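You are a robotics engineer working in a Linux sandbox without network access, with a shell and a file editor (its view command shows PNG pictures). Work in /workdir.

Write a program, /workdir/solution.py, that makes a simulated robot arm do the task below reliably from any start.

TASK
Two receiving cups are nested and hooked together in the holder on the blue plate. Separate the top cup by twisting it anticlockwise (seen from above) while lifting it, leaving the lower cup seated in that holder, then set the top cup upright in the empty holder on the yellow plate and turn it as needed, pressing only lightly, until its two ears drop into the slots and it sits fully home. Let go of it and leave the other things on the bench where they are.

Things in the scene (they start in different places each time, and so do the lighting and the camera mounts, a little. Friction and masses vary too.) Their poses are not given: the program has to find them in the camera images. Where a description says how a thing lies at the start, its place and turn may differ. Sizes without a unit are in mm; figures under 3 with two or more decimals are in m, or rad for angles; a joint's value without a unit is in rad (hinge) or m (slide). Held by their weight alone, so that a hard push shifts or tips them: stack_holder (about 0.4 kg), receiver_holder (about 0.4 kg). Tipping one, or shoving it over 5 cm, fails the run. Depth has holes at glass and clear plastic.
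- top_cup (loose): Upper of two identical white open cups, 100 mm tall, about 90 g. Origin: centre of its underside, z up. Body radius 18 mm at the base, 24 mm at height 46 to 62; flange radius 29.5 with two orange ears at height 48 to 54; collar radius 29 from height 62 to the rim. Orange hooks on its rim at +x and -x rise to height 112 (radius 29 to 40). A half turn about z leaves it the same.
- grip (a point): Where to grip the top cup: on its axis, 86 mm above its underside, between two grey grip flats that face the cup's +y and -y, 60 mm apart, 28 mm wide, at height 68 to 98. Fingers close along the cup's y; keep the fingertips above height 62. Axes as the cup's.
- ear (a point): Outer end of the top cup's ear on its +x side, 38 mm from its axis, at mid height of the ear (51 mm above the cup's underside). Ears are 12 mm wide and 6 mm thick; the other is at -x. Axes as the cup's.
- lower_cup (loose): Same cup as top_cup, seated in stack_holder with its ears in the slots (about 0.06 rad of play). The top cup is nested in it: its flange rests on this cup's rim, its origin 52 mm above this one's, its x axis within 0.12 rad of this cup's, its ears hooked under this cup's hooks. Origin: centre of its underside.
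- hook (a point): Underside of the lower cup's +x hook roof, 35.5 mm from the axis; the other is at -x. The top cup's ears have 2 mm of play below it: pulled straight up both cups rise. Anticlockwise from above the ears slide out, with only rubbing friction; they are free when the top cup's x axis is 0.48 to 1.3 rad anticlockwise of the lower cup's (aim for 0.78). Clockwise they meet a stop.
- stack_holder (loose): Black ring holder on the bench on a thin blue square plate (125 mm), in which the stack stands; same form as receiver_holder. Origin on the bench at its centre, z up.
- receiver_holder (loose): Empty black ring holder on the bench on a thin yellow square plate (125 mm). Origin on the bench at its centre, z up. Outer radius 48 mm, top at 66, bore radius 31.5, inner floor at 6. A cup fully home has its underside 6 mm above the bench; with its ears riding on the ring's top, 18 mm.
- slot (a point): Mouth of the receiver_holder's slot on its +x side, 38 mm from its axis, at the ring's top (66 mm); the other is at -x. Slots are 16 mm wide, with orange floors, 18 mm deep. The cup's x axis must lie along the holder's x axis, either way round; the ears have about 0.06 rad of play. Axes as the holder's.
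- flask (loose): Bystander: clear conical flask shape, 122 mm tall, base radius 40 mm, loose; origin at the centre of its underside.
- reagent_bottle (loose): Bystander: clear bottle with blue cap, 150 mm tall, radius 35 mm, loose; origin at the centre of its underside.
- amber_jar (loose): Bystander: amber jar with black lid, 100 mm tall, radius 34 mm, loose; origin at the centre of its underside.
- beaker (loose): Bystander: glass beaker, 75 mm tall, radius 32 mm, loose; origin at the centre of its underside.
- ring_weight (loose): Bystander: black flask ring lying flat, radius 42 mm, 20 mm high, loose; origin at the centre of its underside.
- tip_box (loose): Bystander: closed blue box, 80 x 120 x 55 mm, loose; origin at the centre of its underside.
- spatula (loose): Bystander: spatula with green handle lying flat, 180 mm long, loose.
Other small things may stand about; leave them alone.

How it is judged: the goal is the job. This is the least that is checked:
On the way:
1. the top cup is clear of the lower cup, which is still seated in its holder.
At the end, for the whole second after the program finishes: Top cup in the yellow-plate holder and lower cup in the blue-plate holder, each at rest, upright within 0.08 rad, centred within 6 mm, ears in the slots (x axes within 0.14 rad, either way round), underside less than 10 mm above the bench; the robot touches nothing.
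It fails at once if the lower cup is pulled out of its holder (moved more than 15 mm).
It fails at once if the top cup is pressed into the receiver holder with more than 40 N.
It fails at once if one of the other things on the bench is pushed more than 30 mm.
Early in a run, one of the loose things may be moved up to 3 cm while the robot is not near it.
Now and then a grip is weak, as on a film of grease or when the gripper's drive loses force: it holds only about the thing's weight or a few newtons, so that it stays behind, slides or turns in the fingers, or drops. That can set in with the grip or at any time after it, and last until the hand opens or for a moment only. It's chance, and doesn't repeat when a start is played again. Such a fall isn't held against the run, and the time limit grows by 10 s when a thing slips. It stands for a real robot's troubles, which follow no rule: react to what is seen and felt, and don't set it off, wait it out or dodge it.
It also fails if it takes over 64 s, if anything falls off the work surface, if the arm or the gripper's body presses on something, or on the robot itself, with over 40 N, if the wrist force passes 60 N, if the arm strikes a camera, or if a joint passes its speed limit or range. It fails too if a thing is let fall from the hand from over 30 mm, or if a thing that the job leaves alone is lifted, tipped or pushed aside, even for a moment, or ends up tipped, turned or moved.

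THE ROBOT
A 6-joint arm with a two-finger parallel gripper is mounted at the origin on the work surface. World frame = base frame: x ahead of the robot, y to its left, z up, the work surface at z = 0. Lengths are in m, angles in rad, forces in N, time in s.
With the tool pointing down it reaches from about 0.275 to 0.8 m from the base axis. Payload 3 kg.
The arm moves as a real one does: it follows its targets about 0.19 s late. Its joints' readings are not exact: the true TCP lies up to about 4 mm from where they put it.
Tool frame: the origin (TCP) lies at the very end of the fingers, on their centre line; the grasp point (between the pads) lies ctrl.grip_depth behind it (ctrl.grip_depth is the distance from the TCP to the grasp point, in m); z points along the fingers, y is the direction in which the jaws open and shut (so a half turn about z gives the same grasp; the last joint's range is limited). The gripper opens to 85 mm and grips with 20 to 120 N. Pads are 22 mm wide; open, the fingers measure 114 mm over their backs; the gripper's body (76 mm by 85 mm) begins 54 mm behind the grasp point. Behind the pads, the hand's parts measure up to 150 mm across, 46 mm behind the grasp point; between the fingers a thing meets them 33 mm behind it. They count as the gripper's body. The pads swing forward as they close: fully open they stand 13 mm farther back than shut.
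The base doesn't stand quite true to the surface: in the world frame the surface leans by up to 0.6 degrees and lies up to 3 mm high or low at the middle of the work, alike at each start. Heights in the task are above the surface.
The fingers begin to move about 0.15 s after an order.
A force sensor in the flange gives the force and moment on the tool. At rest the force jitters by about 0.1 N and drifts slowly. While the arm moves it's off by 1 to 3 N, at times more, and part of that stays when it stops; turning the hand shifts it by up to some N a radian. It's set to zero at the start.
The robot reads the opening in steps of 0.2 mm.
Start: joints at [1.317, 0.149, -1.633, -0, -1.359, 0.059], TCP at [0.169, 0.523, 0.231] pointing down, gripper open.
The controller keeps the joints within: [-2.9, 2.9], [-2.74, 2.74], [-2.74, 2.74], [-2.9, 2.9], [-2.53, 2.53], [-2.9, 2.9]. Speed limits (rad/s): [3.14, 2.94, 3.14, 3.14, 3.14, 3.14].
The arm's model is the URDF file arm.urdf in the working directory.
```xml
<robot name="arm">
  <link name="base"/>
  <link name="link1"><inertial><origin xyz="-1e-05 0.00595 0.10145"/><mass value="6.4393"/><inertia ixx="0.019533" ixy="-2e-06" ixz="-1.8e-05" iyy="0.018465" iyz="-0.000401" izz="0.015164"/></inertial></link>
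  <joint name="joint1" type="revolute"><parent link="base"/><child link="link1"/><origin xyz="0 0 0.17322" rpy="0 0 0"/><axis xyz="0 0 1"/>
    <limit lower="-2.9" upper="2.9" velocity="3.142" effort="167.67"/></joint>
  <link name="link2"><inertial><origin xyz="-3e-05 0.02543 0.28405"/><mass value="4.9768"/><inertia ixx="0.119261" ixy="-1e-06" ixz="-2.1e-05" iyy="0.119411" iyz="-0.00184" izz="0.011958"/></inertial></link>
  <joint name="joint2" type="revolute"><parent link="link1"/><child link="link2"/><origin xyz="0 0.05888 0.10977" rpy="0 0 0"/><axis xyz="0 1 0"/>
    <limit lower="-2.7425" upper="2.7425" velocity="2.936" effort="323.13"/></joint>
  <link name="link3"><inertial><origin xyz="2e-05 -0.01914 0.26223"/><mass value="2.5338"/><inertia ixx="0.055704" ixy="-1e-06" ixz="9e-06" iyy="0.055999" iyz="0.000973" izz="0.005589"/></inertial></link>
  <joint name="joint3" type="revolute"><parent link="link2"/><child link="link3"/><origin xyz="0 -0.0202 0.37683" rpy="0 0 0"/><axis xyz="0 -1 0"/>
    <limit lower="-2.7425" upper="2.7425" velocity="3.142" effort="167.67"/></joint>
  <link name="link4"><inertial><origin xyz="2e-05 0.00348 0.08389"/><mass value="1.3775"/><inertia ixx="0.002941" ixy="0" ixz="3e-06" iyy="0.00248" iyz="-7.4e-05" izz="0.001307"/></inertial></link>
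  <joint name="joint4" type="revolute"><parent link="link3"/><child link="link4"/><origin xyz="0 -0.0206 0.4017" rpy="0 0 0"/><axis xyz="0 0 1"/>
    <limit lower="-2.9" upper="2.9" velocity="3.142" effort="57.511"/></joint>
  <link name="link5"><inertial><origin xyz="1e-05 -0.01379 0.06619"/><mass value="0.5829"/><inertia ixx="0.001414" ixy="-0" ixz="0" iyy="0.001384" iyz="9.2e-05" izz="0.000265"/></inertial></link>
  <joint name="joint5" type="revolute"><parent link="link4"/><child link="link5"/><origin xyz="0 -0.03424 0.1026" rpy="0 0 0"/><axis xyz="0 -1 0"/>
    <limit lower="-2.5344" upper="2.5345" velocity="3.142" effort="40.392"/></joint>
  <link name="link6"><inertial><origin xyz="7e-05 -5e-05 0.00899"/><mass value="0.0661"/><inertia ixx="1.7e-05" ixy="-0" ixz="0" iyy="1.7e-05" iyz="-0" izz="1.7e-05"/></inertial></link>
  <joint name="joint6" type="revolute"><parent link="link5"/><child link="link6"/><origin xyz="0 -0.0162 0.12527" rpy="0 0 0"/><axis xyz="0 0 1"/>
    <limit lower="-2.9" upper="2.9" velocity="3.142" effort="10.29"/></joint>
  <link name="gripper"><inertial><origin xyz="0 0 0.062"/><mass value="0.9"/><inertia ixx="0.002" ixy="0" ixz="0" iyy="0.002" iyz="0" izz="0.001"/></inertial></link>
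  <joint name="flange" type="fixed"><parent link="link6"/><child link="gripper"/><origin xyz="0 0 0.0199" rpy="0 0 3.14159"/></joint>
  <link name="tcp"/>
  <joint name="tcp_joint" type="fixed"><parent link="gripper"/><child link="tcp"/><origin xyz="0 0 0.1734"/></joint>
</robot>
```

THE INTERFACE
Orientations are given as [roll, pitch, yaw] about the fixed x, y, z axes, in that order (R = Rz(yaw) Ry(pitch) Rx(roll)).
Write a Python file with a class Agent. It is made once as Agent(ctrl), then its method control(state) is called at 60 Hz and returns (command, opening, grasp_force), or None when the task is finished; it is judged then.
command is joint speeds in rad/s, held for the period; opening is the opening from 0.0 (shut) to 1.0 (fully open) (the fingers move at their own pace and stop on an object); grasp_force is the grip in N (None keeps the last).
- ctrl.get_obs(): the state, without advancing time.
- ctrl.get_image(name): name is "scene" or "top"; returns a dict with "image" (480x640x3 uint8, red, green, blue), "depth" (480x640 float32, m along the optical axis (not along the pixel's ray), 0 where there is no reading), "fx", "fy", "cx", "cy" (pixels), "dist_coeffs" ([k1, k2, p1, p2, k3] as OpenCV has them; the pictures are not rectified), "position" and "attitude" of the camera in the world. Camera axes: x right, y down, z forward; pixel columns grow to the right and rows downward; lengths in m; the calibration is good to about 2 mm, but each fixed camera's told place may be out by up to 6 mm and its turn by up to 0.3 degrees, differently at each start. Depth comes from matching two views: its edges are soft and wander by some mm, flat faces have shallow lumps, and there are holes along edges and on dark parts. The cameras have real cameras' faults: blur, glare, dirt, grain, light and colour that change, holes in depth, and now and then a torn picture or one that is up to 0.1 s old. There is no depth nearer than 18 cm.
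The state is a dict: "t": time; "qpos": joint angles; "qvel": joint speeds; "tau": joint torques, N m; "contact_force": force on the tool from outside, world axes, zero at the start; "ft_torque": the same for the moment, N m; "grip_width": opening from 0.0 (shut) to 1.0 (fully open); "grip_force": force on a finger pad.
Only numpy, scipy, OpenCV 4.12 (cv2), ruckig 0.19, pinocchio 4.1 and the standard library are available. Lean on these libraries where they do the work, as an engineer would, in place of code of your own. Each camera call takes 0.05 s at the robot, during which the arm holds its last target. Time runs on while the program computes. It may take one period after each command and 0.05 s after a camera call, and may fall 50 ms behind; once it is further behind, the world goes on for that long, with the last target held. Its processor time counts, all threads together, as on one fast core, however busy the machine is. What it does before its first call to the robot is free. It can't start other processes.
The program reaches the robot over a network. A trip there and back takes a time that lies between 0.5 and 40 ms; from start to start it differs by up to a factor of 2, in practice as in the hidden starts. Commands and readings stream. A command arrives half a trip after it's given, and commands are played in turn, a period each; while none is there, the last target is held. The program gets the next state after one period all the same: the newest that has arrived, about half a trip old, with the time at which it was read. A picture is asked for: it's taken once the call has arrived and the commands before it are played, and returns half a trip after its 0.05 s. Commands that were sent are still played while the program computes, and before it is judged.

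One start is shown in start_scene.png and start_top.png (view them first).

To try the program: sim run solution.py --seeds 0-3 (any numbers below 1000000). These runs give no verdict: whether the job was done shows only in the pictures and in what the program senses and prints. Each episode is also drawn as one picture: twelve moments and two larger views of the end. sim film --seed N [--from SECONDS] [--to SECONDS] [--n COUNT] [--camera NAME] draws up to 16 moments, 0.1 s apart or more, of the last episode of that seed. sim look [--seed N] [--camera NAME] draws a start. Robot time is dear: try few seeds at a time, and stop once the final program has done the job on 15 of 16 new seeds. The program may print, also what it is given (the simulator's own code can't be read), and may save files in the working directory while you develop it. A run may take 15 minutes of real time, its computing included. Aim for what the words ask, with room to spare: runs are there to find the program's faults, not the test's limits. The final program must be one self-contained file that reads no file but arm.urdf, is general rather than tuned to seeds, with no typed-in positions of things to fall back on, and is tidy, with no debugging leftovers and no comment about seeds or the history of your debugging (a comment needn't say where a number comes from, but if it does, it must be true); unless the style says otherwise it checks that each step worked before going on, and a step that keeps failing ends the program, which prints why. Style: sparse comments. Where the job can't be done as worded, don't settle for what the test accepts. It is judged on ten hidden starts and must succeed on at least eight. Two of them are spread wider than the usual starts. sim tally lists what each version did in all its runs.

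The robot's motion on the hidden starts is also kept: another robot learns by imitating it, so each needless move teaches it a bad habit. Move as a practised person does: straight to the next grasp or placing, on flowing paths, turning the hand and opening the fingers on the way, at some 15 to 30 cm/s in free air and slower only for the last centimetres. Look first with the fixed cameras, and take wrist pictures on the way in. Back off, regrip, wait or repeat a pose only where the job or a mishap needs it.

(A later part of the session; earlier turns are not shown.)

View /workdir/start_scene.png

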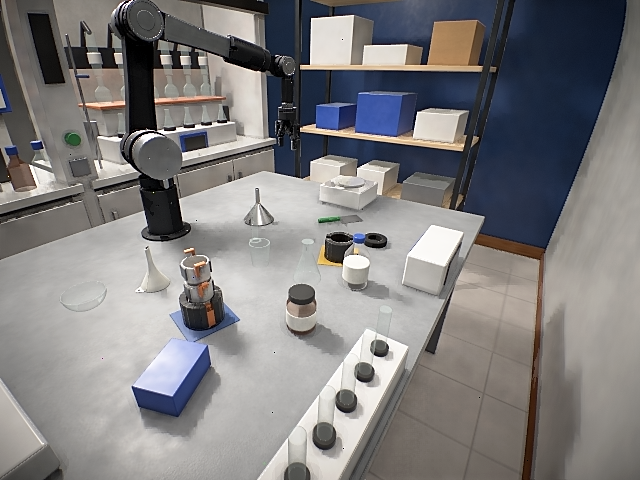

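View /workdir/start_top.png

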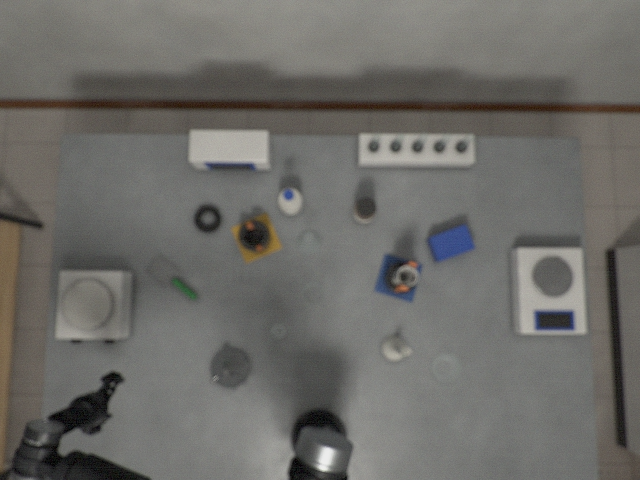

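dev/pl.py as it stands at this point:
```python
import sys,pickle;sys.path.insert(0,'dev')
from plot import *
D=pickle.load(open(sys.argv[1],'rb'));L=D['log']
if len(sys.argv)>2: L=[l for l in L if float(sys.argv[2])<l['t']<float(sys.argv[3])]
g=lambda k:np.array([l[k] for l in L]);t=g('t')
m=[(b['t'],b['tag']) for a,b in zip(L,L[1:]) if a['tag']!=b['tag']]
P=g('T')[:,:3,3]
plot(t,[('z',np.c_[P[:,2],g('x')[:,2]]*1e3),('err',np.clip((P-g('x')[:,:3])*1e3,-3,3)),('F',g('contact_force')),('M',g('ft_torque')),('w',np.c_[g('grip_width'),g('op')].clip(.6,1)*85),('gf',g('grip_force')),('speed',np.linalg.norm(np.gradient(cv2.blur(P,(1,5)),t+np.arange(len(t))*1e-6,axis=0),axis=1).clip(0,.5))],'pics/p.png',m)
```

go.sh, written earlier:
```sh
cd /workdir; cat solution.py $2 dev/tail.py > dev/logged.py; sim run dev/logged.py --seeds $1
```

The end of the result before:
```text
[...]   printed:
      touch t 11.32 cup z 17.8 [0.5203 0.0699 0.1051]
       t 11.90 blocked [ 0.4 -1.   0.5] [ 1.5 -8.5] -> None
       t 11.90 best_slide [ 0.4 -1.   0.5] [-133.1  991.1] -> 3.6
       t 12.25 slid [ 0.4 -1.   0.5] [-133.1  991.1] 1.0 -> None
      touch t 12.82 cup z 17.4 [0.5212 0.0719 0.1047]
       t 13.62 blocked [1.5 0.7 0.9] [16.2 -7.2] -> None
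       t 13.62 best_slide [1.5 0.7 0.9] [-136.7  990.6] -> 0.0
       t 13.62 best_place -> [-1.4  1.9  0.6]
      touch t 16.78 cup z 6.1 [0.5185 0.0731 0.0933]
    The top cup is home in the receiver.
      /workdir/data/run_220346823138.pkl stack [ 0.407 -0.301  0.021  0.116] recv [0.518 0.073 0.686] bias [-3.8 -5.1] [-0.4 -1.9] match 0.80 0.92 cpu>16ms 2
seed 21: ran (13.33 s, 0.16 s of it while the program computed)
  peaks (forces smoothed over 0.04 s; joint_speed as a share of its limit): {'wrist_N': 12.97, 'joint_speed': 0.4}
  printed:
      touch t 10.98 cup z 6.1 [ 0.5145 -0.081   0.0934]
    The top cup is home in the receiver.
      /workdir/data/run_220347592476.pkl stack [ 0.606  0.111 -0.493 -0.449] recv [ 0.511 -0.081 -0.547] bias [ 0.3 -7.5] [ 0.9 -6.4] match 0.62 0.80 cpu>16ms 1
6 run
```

```bash
cd /workdir; python3 dev/pl.py data/run_220313067779.pkl 2 13; python3 - <<'E'
import pickle,numpy as np
np.set_printoptions(precision=2,suppress=True,linewidth=200)
L=pickle.load(open('/workdir/data/run_220313067779.pkl','rb'))['log']
for l in L[::2]:
    if 11.1<l['t']<11.9: print(round(l['t'],2),l['tag'][:6],(l['T'][:3,3]*1e3),l['x'][:3]*1e3,l['contact_force'],l['ft_torque'])
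E
```

View /workdir/pics/p.png

```text
11.12 press_ [ 496.55 -344.3   103.  ] [ 496.38 -343.76   99.78] [ 3.95 -1.28  0.09] [-0.16 -0.03  0.11]
11.16 press_ [ 496.56 -344.29  102.69] [ 496.38 -343.76   99.04] [ 3.54 -1.36 -0.05] [-0.15 -0.04  0.11]
11.19 press_ [ 496.56 -344.31  102.28] [ 496.38 -343.76   98.31] [ 3.31 -1.5  -0.13] [-0.16 -0.05  0.09]
11.22 press_ [ 496.56 -344.31  101.84] [ 496.38 -343.76   97.58] [ 2.98 -1.52  0.26] [-0.17 -0.05  0.08]
11.26 press_ [ 496.55 -344.32  101.3 ] [ 496.38 -343.76   96.84] [ 3.19 -1.1   0.39] [-0.18 -0.04  0.1 ]
11.29 press_ [ 496.54 -344.33  100.7 ] [ 496.38 -343.76   96.13] [ 3.81 -1.55  0.  ] [-0.17 -0.04  0.1 ]
11.32 press_ [ 496.52 -344.32  100.02] [ 496.38 -343.76   95.53] [ 3.83 -1.77  0.33] [-0.13 -0.02  0.11]
11.36 press_ [ 496.51 -344.32   99.37] [ 496.38 -343.76   95.24] [ 3.38 -1.75  0.11] [-0.14 -0.03  0.11]
11.39 press_ [ 496.47 -344.28   98.61] [ 496.38 -343.76   95.16] [ 2.93 -2.04 -0.8 ] [-0.1  -0.03  0.09]
11.43 press_ [ 496.45 -344.28   97.92] [ 496.38 -343.76   95.1 ] [ 3.28 -2.35 -0.69] [-0.1  -0.03  0.11]
11.46 press_ [ 496.41 -344.27   97.26] [ 496.38 -343.76   94.89] [ 3.46 -2.01  0.06] [-0.13 -0.03  0.1 ]
11.49 press_ [ 496.37 -344.27   96.72] [ 496.38 -343.76   94.65] [ 2.93 -1.54  0.3 ] [-0.13 -0.03  0.1 ]
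11.53 press_ [ 496.35 -344.26   96.33] [ 496.38 -343.76   94.5 ] [ 2.91 -1.26 -0.09] [-0.13 -0.03  0.09]
11.56 let_go [ 496.35 -344.26   96.03] [ 496.38 -343.76   95.73] [ 2.42 -0.44  6.51] [0.03 0.07 0.11]
11.59 let_go [ 496.37 -344.25   95.98] [ 496.38 -343.76   95.73] [ 2.45  0.76 10.18] [0.29 0.19 0.1 ]
11.62 let_go [ 496.38 -344.28   96.02] [ 496.38 -343.76   95.73] [2.28 0.56 9.76] [0.27 0.19 0.1 ]
11.66 let_go [ 496.36 -344.25   95.98] [ 496.38 -343.76   95.73] [ 2.2   0.54 10.18] [0.3  0.19 0.1 ]
11.69 let_go [ 496.37 -344.25   95.99] [ 496.38 -343.76   95.73] [2.45 0.95 9.93] [0.29 0.19 0.11]
11.72 check_ [ 496.28 -344.22   95.86] [ 496.38 -343.76   95.73] [ 2.39 -0.92  0.28] [0.05 0.17 0.13]
11.76 check_ [ 496.3  -344.22   95.89] [ 496.38 -343.76   95.85] [ 3.31 -0.99  1.47] [0.01 0.13 0.13]
11.79 check_ [ 496.26 -344.23   95.85] [ 496.38 -343.76   96.27] [ 2.83 -1.27  0.41] [0.01 0.14 0.12]
11.82 check_ [ 496.27 -344.19   95.83] [ 496.38 -343.76   97.21] [ 3.08 -1.11  0.3 ] [0.03 0.12 0.12]
11.86 check_ [ 496.39 -344.07   95.84] [ 496.38 -343.76   98.86] [ 3.13 -1.11  1.19] [0.01 0.11 0.11]
11.89 check_ [ 496.49 -343.89   95.85] [ 496.38 -343.76  101.3 ] [ 3.37 -0.8   0.5 ] [-0.    0.13  0.12]
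```

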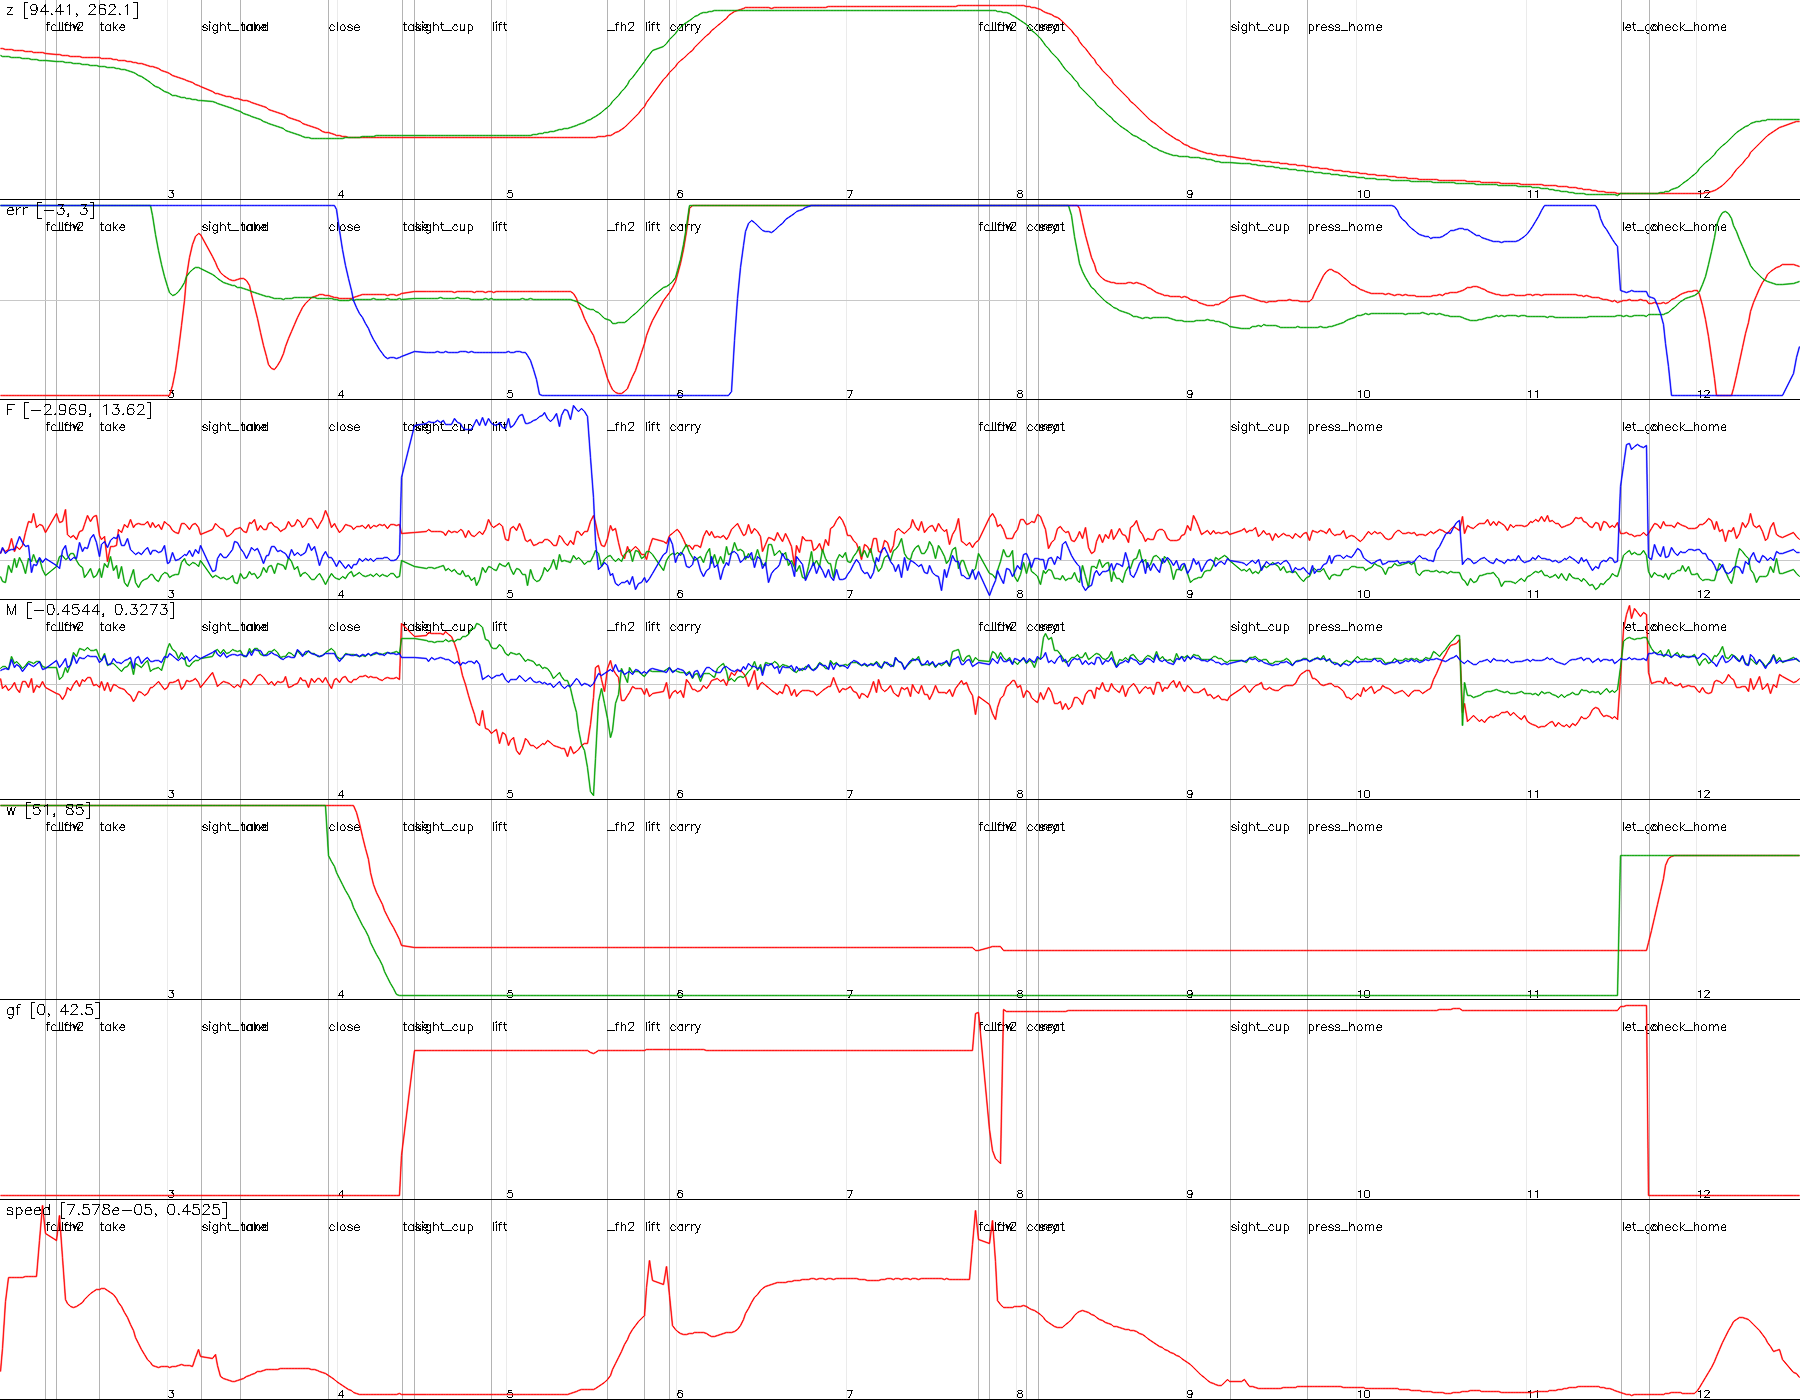

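```bash
cd /workdir && wc -l solution.py && sed -n 1,520p solution.py
```

```bash
cd /workdir && sed -n 520,1100p solution.py
```

```bash
cd /workdir && cat dev/go.sh dev/tail.py dev/probe.py dev/util.py dev/pl.py; sim tally | tail -40
```

```text
1185 solution.py
"""Twist the top cup off the stack on the blue plate and seat it in the holder on the yellow plate.

Things are located by fitting rendered models to the pictures. The job is one generator, advanced
once a period, so that long computations are spread over many periods while the arm keeps moving.
Poses are in the bench frame. The hand's frame lies at the grasp point, with axes as the cup's.
"""
import copy
from collections import deque

import cv2
import numpy as np
import pinocchio as pin
from ruckig import InputParameter, OutputParameter, Result, Ruckig
from scipy.spatial.transform import Rotation

cv2.setNumThreads(1)

DT, MM = 1 / 60, 1e-3
OPENING = 85 * MM
GRIP_FORCE, RING_TOUCH, FLOOR_TOUCH = 30.0, 5.5, 2.5
GRIP_HEIGHT, COLLAR_HEIGHT, CUP_MIDDLE = 86 * MM, 68 * MM, 58 * MM  # above the cup's underside
HAND_MIDDLE, SENSOR_HEIGHT = np.array([0, 0, 70 * MM]), 155 * MM  # above the grasp point
HOME, RIDING, NESTED = 6 * MM, 18 * MM, 58 * MM  # heights of the cup's underside
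CARRY, SAFE_HEIGHT = 170 * MM, 195 * MM  # at these the cup and the grasp point clear all that stands about
TWIST, UNHOOKED = 0.85, 0.55
SLANT = 0.5
TRAVEL_SPEED = 0.28
OUTWARD_CREEP = 0.4 * MM  # of the arm from its target while it sinks slowly
MIN_MATCH = 0.42


class Mishap(Exception):
    """A step went wrong, and may be tried again."""


class Failure(Exception):
    """The job can't go on."""


def pose(xyz=(0, 0, 0), yaw=0.0, pitch=0.0, roll=0.0):
    T = np.eye(4)
    T[:3, :3], T[:3, 3] = pin.rpy.rpyToMatrix(float(roll), float(pitch), float(yaw)), xyz
    return T


def apply(T, points):
    return points @ T[:3, :3].T + T[:3, 3]


def yaw_of(T):
    return np.arctan2(-T[0, 1], T[1, 1])


def pitch_of(T):
    """The tilt about the y axis, signed by the lean toward the direction that yaw_of gives."""
    return np.arctan2(-T[2, 0], T[2, 2])


def upright_grip(cup):
    return pose(apply(cup, np.array([0, 0, GRIP_HEIGHT])), yaw_of(cup))


def slanted_grip(cup):
    """The grip on a lying cup's collar, between ears and hooks, with the hand leaning over its mouth."""
    return pose(apply(cup, np.array([0, 0, COLLAR_HEIGHT])), np.arctan2(cup[1, 2], cup[0, 2]), SLANT)


def wrap(angle, period=np.pi):
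    return (angle + period / 2) % period - period / 2


# Calibration of the robot's mount: the bench in the base frame, from depth pictures and touches.
BENCH = pose((0, 0, -4.6 * MM), pitch=-0.0047, roll=0.0080)
FROM_BASE = np.linalg.inv(BENCH)


# ---- Shapes: lists of (quadrilateral in mm, kind of surface) ----

KINDS = 13
BACK, PLATE, RING, RING_TOP, BORE, ORANGE, ORANGE_TOP, WHITE, RIM, INSIDE, FLAT, HAND, PAD = range(KINDS)


def band(r0, z0, r1, z1, kind, angles=np.linspace(0, 2 * np.pi, 21)):
    def at(r, angle, z):
        return r * np.cos(angle), r * np.sin(angle), z
    return [([at(r0, a, z0), at(r0, b, z0), at(r1, b, z1), at(r1, a, z1)], kind)
            for a, b in zip(angles, angles[1:])]


def box(x, y, z, kind, top=None):
    """Faces in the order -x, +x, -y, +y, -z, +z."""
    corners = np.array([(i, j, k) for i in x for j in y for k in z], float)
    sides = [0, 1, 3, 2], [4, 6, 7, 5], [0, 4, 5, 1], [2, 3, 7, 6], [0, 2, 6, 4], [1, 5, 7, 3]
    return list(zip(corners[np.array(sides)], [kind] * 5 + [top or kind]))


def link(start, end, width, thickness):
    dy, dz = np.subtract(end, start)
    T = pose((0, *start), roll=np.arctan2(dz, dy))
    faces = box((-width / 2, width / 2), (0, np.hypot(dy, dz)), (-thickness / 2, thickness / 2), HAND)
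    return [(apply(T, quad), kind) for quad, kind in faces]


def both_sides(faces):
    return faces + [(np.multiply(quad, (-1, -1, 1)), kind) for quad, kind in faces]


def mesh(faces):
    return np.array([quad for quad, _ in faces], float) * MM, np.array([kind for _, kind in faces])


def holder_mesh():
    arc = np.linspace(0.41, np.pi - 0.41, 11)
    half = band(47, 66, 31.5, 66, RING_TOP, arc)
    for z in (6, 27), (27, 48), (48, 66):
        half += band(47, z[0], 47, z[1], RING, arc) + band(31.5, z[1], 31.5, z[0], BORE, arc)
        for y in (9, 21), (-21, -9):
            cheek = box((29, 45), y, z, RING, RING_TOP)
            half += [(cheek[0][0], BORE)] + cheek[1:4] + (cheek[5:] if z[1] == 66 else [])
    upper = box((32, 44.5), (-8, 8), (27, 48), ORANGE, ORANGE_TOP)
    half += box((32, 44.5), (-8, 8), (6, 27), ORANGE)[:2] + upper[:2] + upper[5:]
    plate = box((-62.5, 62.5), (-62.5, 62.5), (0, 1), PLATE)[5:]
    return mesh(both_sides(half) + band(31.5, 6, 0, 6, BORE) + band(47.5, 1, 47.5, 6, RING) + plate)


def cup_mesh(whole):
    outside = [(0, 0), (18, 0), (21, 23), (24, 46), (24, 48)] if whole else []
    outside += [(29.5, 48), (29.5, 54), (24, 54), (24, 62), (28.5, 62), (28.5, 81), (28.5, 100), (25, 100)]
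    inside = [(25, 100), (25, 81), (25, 62), (0, 50)]
    faces = []
    for a, b in zip(outside, outside[1:]):
        faces += band(*a, *b, RIM if b[0] < a[0] else WHITE)
    for a, b in zip(inside, inside[1:]):
        faces += band(*a, *b, INSIDE)
    half = box((29.5, 38), (-6, 6), (48, 54), ORANGE)
    half += box((28, 39), (-16, -8), (85.5, 97.5), ORANGE) + box((33, 39), (-16, -8), (97.5, 108), ORANGE)
    half += box((31, 40.5), (-15, 6.5), (108, 112), ORANGE, ORANGE_TOP)
    for x in (-13.5, 0), (0, 13.5):
        for z in (68, 81), (81, 98):
            half += box(x, (26, 30), z, FLAT)[3:4]
    return mesh(faces + both_sides(half))


def hand_mesh(width):
    y = width / MM / 2 + 7.7
    z = 83 - np.sqrt(57.5 ** 2 - (y - 13.2) ** 2)
    knee, elbow = (61, 52 + 0.7 * y), (y + 17.8, z + 6.5)
    finger = link((13.2, 83), (y, z), 28.5, 10.5) + link((30.6, 89), knee, 13, 7)
    finger += link((knee[0], knee[1] + 7.5), (elbow[0], elbow[1] - 4.5), 23, 11) + link(elbow, (y, z), 16, 11)
    finger += box((-9.5, 9.5), (y - 7.7, y - 1), (z - 44, z - 7), PAD)
    finger += box((-7, 7), (y - 2, y + 5), (z - 36.5, z + 3), HAND)
    return mesh(both_sides(finger) + HAND_BODY)


HAND_BODY = (band(37, 108, 37, 152, HAND) + band(37, 152, 22.5, 152, RING_TOP) + band(22.5, 152, 22.5, 169.5, BORE)
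             + box((-9, 9), (-35.5, 35.5), (74, 113), HAND))
HOLDER, CUP, SEATED_CUP = holder_mesh(), cup_mesh(True), cup_mesh(False)


def holder_parts(x):
    """A holder at x, y, yaw; with a fourth value, the top cup's yaw, the whole stack."""
    parts = [(HOLDER, pose((x[0], x[1], 0), x[2]))]
    if len(x) > 3:
        parts += [(SEATED_CUP, pose((x[0], x[1], HOME), x[2])), (SEATED_CUP, pose((x[0], x[1], NESTED), x[3]))]
    return parts


# ---- Vision ----

class Camera:
    SUPERSAMPLE = 4

    def __init__(self, shot, blur):
        self.focal, self.centre = np.array([shot["fx"], shot["fy"]]), np.array([shot["cx"], shot["cy"]])
        self.matrix = np.array([[shot["fx"], 0, shot["cx"]], [0, shot["fy"], shot["cy"]], [0, 0, 1]])
        self.distortion = np.array(shot["dist_coeffs"], float)
        T = FROM_BASE @ pose(shot["position"], *shot["attitude"][::-1])
        self.R, self.p, self.blur = T[:3, :3], T[:3, 3], blur
        self.level(shot["depth"])

    def level(self, depth):
        """Correct tilt and height so that the bench is seen at z = 0."""
        points = self.cloud(depth, 5)
        points = points[(np.hypot(*points[:, :2].T) < 0.85) & (points[:, 0] > 0.2) & (abs(points[:, 2]) < 0.03)]
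        if len(points) < 300:
            raise Mishap("the bench is not seen")
        A = np.column_stack([points[:, :2] - self.p[:2], np.ones(len(points))])
        keep = np.ones(len(points), bool)
        for _ in range(6):
            plane = np.linalg.lstsq(A[keep], points[keep, 2], rcond=None)[0]
            rest = points[:, 2] - A @ plane
            keep = abs(rest) < 2.5 * rest[keep].std()
        self.R = Rotation.from_rotvec([-plane[1], plane[0], 0]).as_matrix() @ self.R
        self.p = self.p - (0, 0, plane[2])

    def without(self, bias):
        other = copy.copy(self)
        other.p = self.p - (*bias, 0)
        return other

    def project(self, points):
        local = (points - self.p) @ self.R
        x, y = local[..., 0] / local[..., 2], local[..., 1] / local[..., 2]
        k1, k2, p1, p2, k3 = self.distortion
        r2 = x * x + y * y
        gain = 1 + r2 * (k1 + r2 * (k2 + r2 * k3)) + 2 * (p1 * y + p2 * x)
        return np.stack([x * gain + p2 * r2, y * gain + p1 * r2], -1) * self.focal + self.centre

    def rays(self, pixels):
        flat = cv2.undistortPoints(np.asarray(pixels, float).reshape(-1, 1, 2), self.matrix, self.distortion)[:, 0]
        return np.column_stack([flat, np.ones(len(flat))]) @ self.R.T

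    def cloud(self, depth, step):
        v, u = np.multiply(np.nonzero(depth[::step, ::step]), step)
        return self.p + self.rays(np.column_stack([u, v])) * depth[v, u, None]

    def across(self, point):
        """Two unit rows square to the line of sight to a point: sideways and upward."""
        sight = (point - self.p) / np.linalg.norm(point - self.p)
        side = np.cross(sight, (0, 0, 1))
        side /= np.linalg.norm(side)
        return np.array([side, np.cross(side, sight)])

    def shifted(self, point, pixels, normal):
        """The move, square to a normal, that shifts a point's image by some pixels."""
        ray = self.rays(self.project(point) + pixels)[0]
        return self.p - point + ray * np.dot(point - self.p, normal) / np.dot(ray, normal)

    def window(self, parts, margin):
        pixels = self.project(np.concatenate([apply(T, quads[:, ::2].reshape(-1, 3)) for (quads, _), T in parts]))
        low = np.clip(pixels.min(0) - margin, 0, (628, 468)).astype(int)
        high = np.clip(pixels.max(0) + margin + 2, low + 12, (640, 480)).astype(int)
        return (*low.tolist(), *((high - low) // 3 * 3).tolist())

    def render(self, parts, window):
        """The share of each pixel that each kind of surface covers."""
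        u, v, w, h = window
        n = self.SUPERSAMPLE
        quads = np.concatenate([apply(T, quads.reshape(-1, 3)) for (quads, _), T in parts]).reshape(-1, 4, 3)
        kinds = np.concatenate([kinds for (_, kinds), _ in parts])
        sight = quads.sum(1) / 4 - self.p
        normal = np.cross(quads[:, 2] - quads[:, 0], quads[:, 3] - quads[:, 1])
        front = np.flatnonzero((normal * sight).sum(1) < 0)
        order = front[np.argsort(-(sight[front] ** 2).sum(1) - 10.0 * (kinds[front] == PLATE))]
        corners = np.rint(((self.project(quads[order]) - (u, v) + 0.5) * n - 0.5) * 16).astype(np.int32)
        canvas = np.zeros((h * n, w * n), np.uint8)
        for quad, kind in zip(corners, kinds[order].tolist()):
            cv2.fillConvexPoly(canvas, quad, kind, cv2.LINE_8, 4)
        cover = np.zeros((KINDS, h, w), np.float32)
        for kind in {BACK, *kinds.tolist()}:
            share = cv2.resize(cv2.compare(canvas, kind, cv2.CMP_EQ), (w, h), interpolation=cv2.INTER_AREA)
            cover[kind] = cv2.GaussianBlur(share * np.float32(1 / 255), (0, 0), self.blur)
        return cover


def channels(image):
    """Brightness and two colour differences."""
    r, g, b = cv2.split(cv2.GaussianBlur(image.astype(np.float32), (0, 0), 0.6))
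    return np.array([(r + g + b) / 3, 2 * (r - b), 2.4 * (g - (r + b) / 2)])


def explain(cover, seen):
    """Give each surface the slowly varying colour that best explains the picture; return these and the rest."""
    _, h, w = cover.shape

    def local_mean(image):
        return cv2.GaussianBlur(cv2.resize(image, (w // 3, h // 3), interpolation=cv2.INTER_AREA), (0, 0), 1.0)

    A, B = cover.reshape(KINDS, -1), seen.reshape(3, -1)
    flat = np.linalg.solve(A @ A.T + 0.05 * np.eye(KINDS), A @ B.T + 0.05 * B.mean(1)).astype(np.float32)
    colours = flat[:, :, None, None] + np.zeros((h, w), np.float32)
    rest = seen - (flat.T @ A).reshape(3, h, w)
    weights = {kind: local_mean(cover[kind] ** 2) + 0.02 for kind in np.flatnonzero(A.any(1))}
    for _ in range(2):
        for kind, weight in weights.items():
            for colour, channel in zip(colours[kind], cover[kind] ** 2 * rest):
                colour += cv2.resize(local_mean(channel) / weight, (w, h))
        rest = seen - paint(cover, colours)
    return colours, rest


def paint(cover, colours):
    return np.einsum("khw,kchw->chw", cover, colours)


def orientations(layers, floor):
    gx = np.array([cv2.Sobel(layer, -1, 1, 0, scale=0.125) for layer in layers])
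    gy = np.array([cv2.Sobel(layer, -1, 0, 1, scale=0.125) for layer in layers])
    xx, yy, xy = (gx * gx).sum(0), (gy * gy).sum(0), (gx * gy).sum(0)
    return np.dstack([xx - yy, 2 * xy]) / (xx + yy + floor)[..., None]


class View:
    """One picture, and the ways to match shapes with it. Parts are lists of (mesh, pose)."""

    def __init__(self, camera, shot):
        self.camera, self.image, self.depth = camera, shot["image"], shot["depth"]

    def search(self, parts, reach):
        """The shift in pixels at which the parts' edges match best, and the match, near 1 if perfect."""
        u, v, w, h = window = self.camera.window(parts, 3)
        template = orientations(self.camera.render(parts, window), 0.05)
        patch = cv2.getRectSubPix(self.image, (w + 2 * reach, h + 2 * reach), (u + (w - 1) / 2, v + (h - 1) / 2))
        match = cv2.matchTemplate(orientations(channels(patch), 100.0), template, cv2.TM_CCORR)
        _, best, _, at = cv2.minMaxLoc(match)
        return np.subtract(at, reach), best / ((template ** 2).sum() + 1e-6)

    def unhidden(self, parts, window):
        u, v, w, h = window
        nearest = min((T[:3, 3] - self.camera.p) @ self.camera.R[:, 2] for _, T in parts)
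        depth = self.depth[v:v + h, u:u + w]
        return 1 - cv2.dilate(((depth > 0) & (depth < nearest - 0.2)).astype(np.uint8), np.ones((5, 5), np.uint8))

    def misfit(self, parts, window):
        u, v, w, h = window
        _, rest = explain(self.camera.render(parts, window), channels(self.image[v:v + h, u:u + w]))
        return np.log(20 + (rest ** 2).sum(0)).sum()

    def likeliest(self, cups, around):
        """The index of the pose of a cup that explains the picture best. A generator."""
        window = self.camera.window([(CUP, cup) for cup in cups], 3)
        misfits = []
        for cup in cups:
            misfits.append(self.misfit([(CUP, cup), *around], window))
            yield
        return np.argmin(misfits)

    def sees_past(self, point):
        u, v = np.clip(self.camera.project(point), 3, (636, 476)).astype(int)
        behind = self.depth[v - 3:v + 4, u - 3:u + 4] > (point - self.camera.p) @ self.camera.R[:, 2] + 0.045
        return behind.mean() > 0.5

    def fit(self, build, start, steps, spread, around=()):
        """Refine the values that place build's parts. A generator; returns them and their covariance."""
        x, prior = np.array(start, float), np.diag(1 / np.square(spread))
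        u, v, w, h = window = self.camera.window(build(x), 6)
        seen, unhidden = channels(self.image[v:v + h, u:u + w]), self.unhidden(build(x), window)

        def render(values):
            return self.camera.render([*build(values), *around], window)

        for turn in range(6):
            cover = render(x)
            colours, rest = explain(cover, seen)
            yield
            if turn % 3 == 0:
                J = []
                for step in np.diag(steps):
                    J.append(paint(render(x + step) - render(x - step), colours).ravel() / (2 * step.sum()))
                    yield
                J = np.array(J)
            error = (rest ** 2).sum(0)
            weighted = J * np.tile((unhidden / (4 * np.median(error[cover.max(0) < 0.9]) + 16 + error)).ravel(), 3)
            covariance = np.linalg.inv(weighted @ J.T + prior)
            x += 1.3 * covariance @ (weighted @ rest.ravel() - prior @ (x - start))
        return x, covariance

    def fit_holder(self, start, reach, around=()):
        """Find a holder near start. A generator; returns its values, their covariance and the edge match."""
        x, n = np.array(start, float), len(start)
        shift, match = self.search(holder_parts(x), reach)
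        x[:2] += self.camera.shifted(np.array([x[0], x[1], 0.04]), shift, (0, 0, 1))[:2]
        yield
        x, covariance = yield from self.fit(holder_parts, x, (MM, MM, 0.03, 0.05)[:n], (0.02, 0.02, 0.3, 0.1)[:n], around)
        return x, covariance, match

    def fit_cup(self, start, tilt_spread, around):
        """Refine a cup's pose, keeping the height of its middle. A generator."""
        middle = pose((0, 0, CUP_MIDDLE))

        def place(x):
            return pose((*x[:2], 0)) @ start @ middle @ pose((0, 0, 0), *x[2:]) @ np.linalg.inv(middle)

        x, _ = yield from self.fit(lambda x: [(CUP, place(x))], np.zeros(5), (MM, MM, 0.04, 0.03, 0.03),
                                   (6 * MM, 6 * MM, 0.3, tilt_spread, tilt_spread), around)
        return place(x)

    def newcomer(self, earlier, holders):
        """The middle of a raised thing with orange on it that an earlier picture from above lacks."""
        gone_up = (self.depth > 0) & (earlier.depth - self.depth > 0.025)
        v, u = np.nonzero(gone_up)
        points = self.camera.cloud(self.depth * gone_up, 1)
        keep = points[:, 2] < 0.125
        for holder in holders:
            keep &= np.linalg.norm(points[:, :2] - holder.x[:2], axis=1) > 0.055
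        raised = np.zeros(self.depth.shape, np.float32)
        raised[v[keep], u[keep]] = 1
        r, g, b = cv2.split(cv2.GaussianBlur(self.image.astype(np.float32), (0, 0), 1.0))
        orange = np.clip((r - 2 * g + b + np.minimum(r - g, g - b)) / (r + g + b + 30) - 0.04, 0, 0.05)
        _, best, _, (i, j) = cv2.minMaxLoc(cv2.blur(raised, (21, 21)) * (cv2.blur(orange, (41, 41)) > 2e-4))
        if best < 0.25:
            raise Failure("the cup is nowhere to be seen")
        points = points[keep & (np.hypot(u - i, v - j) < 20)]
        return np.append(points[:, :2].mean(0), np.percentile(points[:, 2], 90))

    def obstacles(self, but_near):
        """The tops of the things seen from above, away from a point. Holes in the depth count as glassware."""
        holes = cv2.morphologyEx((self.depth == 0).astype(np.uint8), cv2.MORPH_OPEN, np.ones((2, 2), np.uint8))
        solid = self.camera.cloud(self.depth, 2)
        glass = self.camera.cloud(holes * (self.camera.p[2] - 0.1), 1) * (1, 1, 0) + (0, 0, 0.122)
        solid = solid[(solid[:, 2] > 0.018) & (solid[:, 2] < 0.19)]
        glass = glass[np.linalg.norm(glass[:, :2] - but_near[:2], axis=1) > 0.085]
        return np.vstack([solid[np.linalg.norm(solid[:, :2] - but_near[:2], axis=1) > 0.075], glass])

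    def plates(self):
        """Rough x, y and yaw (but for quarter turns) of the blue and the yellow plate, seen from above."""
        cell, half = 4 * MM, 22
        gx, gy = np.meshgrid(np.arange(0.1, 0.9, cell), np.arange(-0.62, 0.62, cell), indexing="ij")
        ground = np.dstack([gx, gy, np.zeros_like(gx)])
        pixels = self.camera.project(ground).astype(np.float32)
        colour = cv2.remap(self.image, pixels, None, cv2.INTER_LINEAR).astype(np.float32)
        r, g, b = cv2.split(cv2.GaussianBlur(colour, (0, 0), 0.8))
        depth = cv2.remap(self.depth, pixels, None, cv2.INTER_NEAREST)
        height = self.camera.p[2] * (1 - depth / ((ground - self.camera.p) @ self.camera.R[:, 2]))
        kx, ky = np.mgrid[-half:half + 1, -half:half + 1] * cell
        radius = np.hypot(kx, ky)

        def mean(image, region):
            return cv2.filter2D(image.astype(np.float32), -1, (region / region.sum()).astype(np.float32))

        raised = np.minimum(3 * mean(height > 0.03, radius < 0.045), 1)
        found = []
        for tint in b - r, (r + g) / 2 - b:
            tint = tint / (r + g + b + 30)
            tint = np.clip(tint - np.median(tint), 0, 0.15)
            low = tint * (height < 0.035)
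            score = (mean(low, abs(radius - 0.06) < 0.01) - mean(tint, radius < 0.03) / 2) * raised
            _, best, _, (j, i) = cv2.minMaxLoc(score[half:-half, half:-half])
            if best < 0.02:
                raise Mishap("a coloured plate is not seen")
            corners = low[i:i + 2 * half + 1, j:j + 2 * half + 1] * (abs(radius - 0.076) < 0.012)
            yaw = np.angle(-(corners * np.exp(4j * np.arctan2(ky, kx))).sum()) / 4
            found.append((gx[i + half, 0], gy[0, j + half], yaw))
        return found


def clearance(hand, obstacles):
    """The gap between the open hand with its wrist, taken as some balls, and the obstacles."""
    balls = np.array([(0, 48, 0, 12), (0, -48, 0, 12), (0, 60, 45, 16), (0, -60, 45, 16), (0, 55, 80, 16),
                      (0, -55, 80, 16), (0, 0, 130, 42), (0, 0, 200, 36), (0, 0, 300, 70)]) * MM
    apart = apply(hand, balls[:, :3])[:, None] - obstacles
    apart[..., 2] = np.maximum(apart[..., 2], 0)
    return (np.linalg.norm(apart, axis=2) - balls[:, 3:]).min(initial=1.0)


def finish(generator):
    try:
        while True:
            next(generator)
    except StopIteration as stop:
        return stop.value


class Holder:
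    """A holder as the top camera places it, and by how much the scene camera differs there."""

    def __init__(self, x):
        self.x, self.bias, self.match = x, np.zeros(2), 0.0

    def parts(self):
        return holder_parts(self.x)[:2]

    def cup(self, height, turn=0.0):
        return pose((*self.x[:2], height), self.x[2] + turn)

    def distance(self, T):
        return np.linalg.norm(T[:2, 3] - self.x[:2])


class HandBelief:
    """Kalman filter of the hand's offset from where the joints put it (x, y, z), and of the cup's
    offset in the fingers (x, z, pitch)."""

    def __init__(self, offset):
        self.mean = np.array([*offset, 0, 0, 0, 0])
        self.covariance = np.diag(np.square([3 * MM, 3 * MM, 1.5 * MM, 0, 0, 0]))

    def loosen(self, spread):
        self.covariance += np.diag(np.square(spread))

    def update(self, rows, innovation, noise):
        rows = np.atleast_2d(rows)
        gain = self.covariance @ rows.T @ np.linalg.inv(rows @ self.covariance @ rows.T + noise)
        self.mean = self.mean + gain @ np.atleast_1d(innovation)
        self.covariance = self.covariance - gain @ rows @ self.covariance

    def new_grip(self, pitch, pitch_spread):
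        self.mean[3:], self.covariance[3:], self.covariance[:, 3:] = (0, 0, pitch), 0, 0
        self.loosen([0, 0, 0, 3 * MM, 4 * MM, pitch_spread])

    def hand(self, told):
        return pose(self.mean[:3]) @ told

    def in_hand(self):
        return pose((self.mean[3], 0, self.mean[4]), pitch=self.mean[5]) @ pose((0, 0, -GRIP_HEIGHT))

    def cup(self, told):
        return self.hand(told) @ self.in_hand()

    def cup_rows(self, told):
        """How the position of the cup's grip depends on the state."""
        return np.column_stack([np.eye(3), told[:3, 0], told[:3, 2], np.zeros(3)])

    def rests_at(self, told, height, spread):
        self.update(self.cup_rows(told)[2], height - self.cup(told)[2, 3], spread ** 2)


class SlotSearch:
    """A cloud of guesses at where the opening really is: x, y and yaw from where it seems to be."""

    def __init__(self, yaw, sideways):
        self.ear_play = np.array([-np.sin(yaw), np.cos(yaw)])
        along = np.array([-sideways[1], sideways[0]])
        spread = [[*(0.7 * MM * sideways), 0], [*(1.8 * MM * along), 0], [0, 0, 0.012]]
        self.guesses = np.random.default_rng(0).standard_t(4, (2000, 3)) @ spread
        self.weights = np.ones(len(self.guesses))

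    def passes(self, tries):
        miss = tries[..., None, :] - self.guesses
        ears = abs(miss[..., :2] @ self.ear_play) + 35 * MM * abs(miss[..., 2])
```

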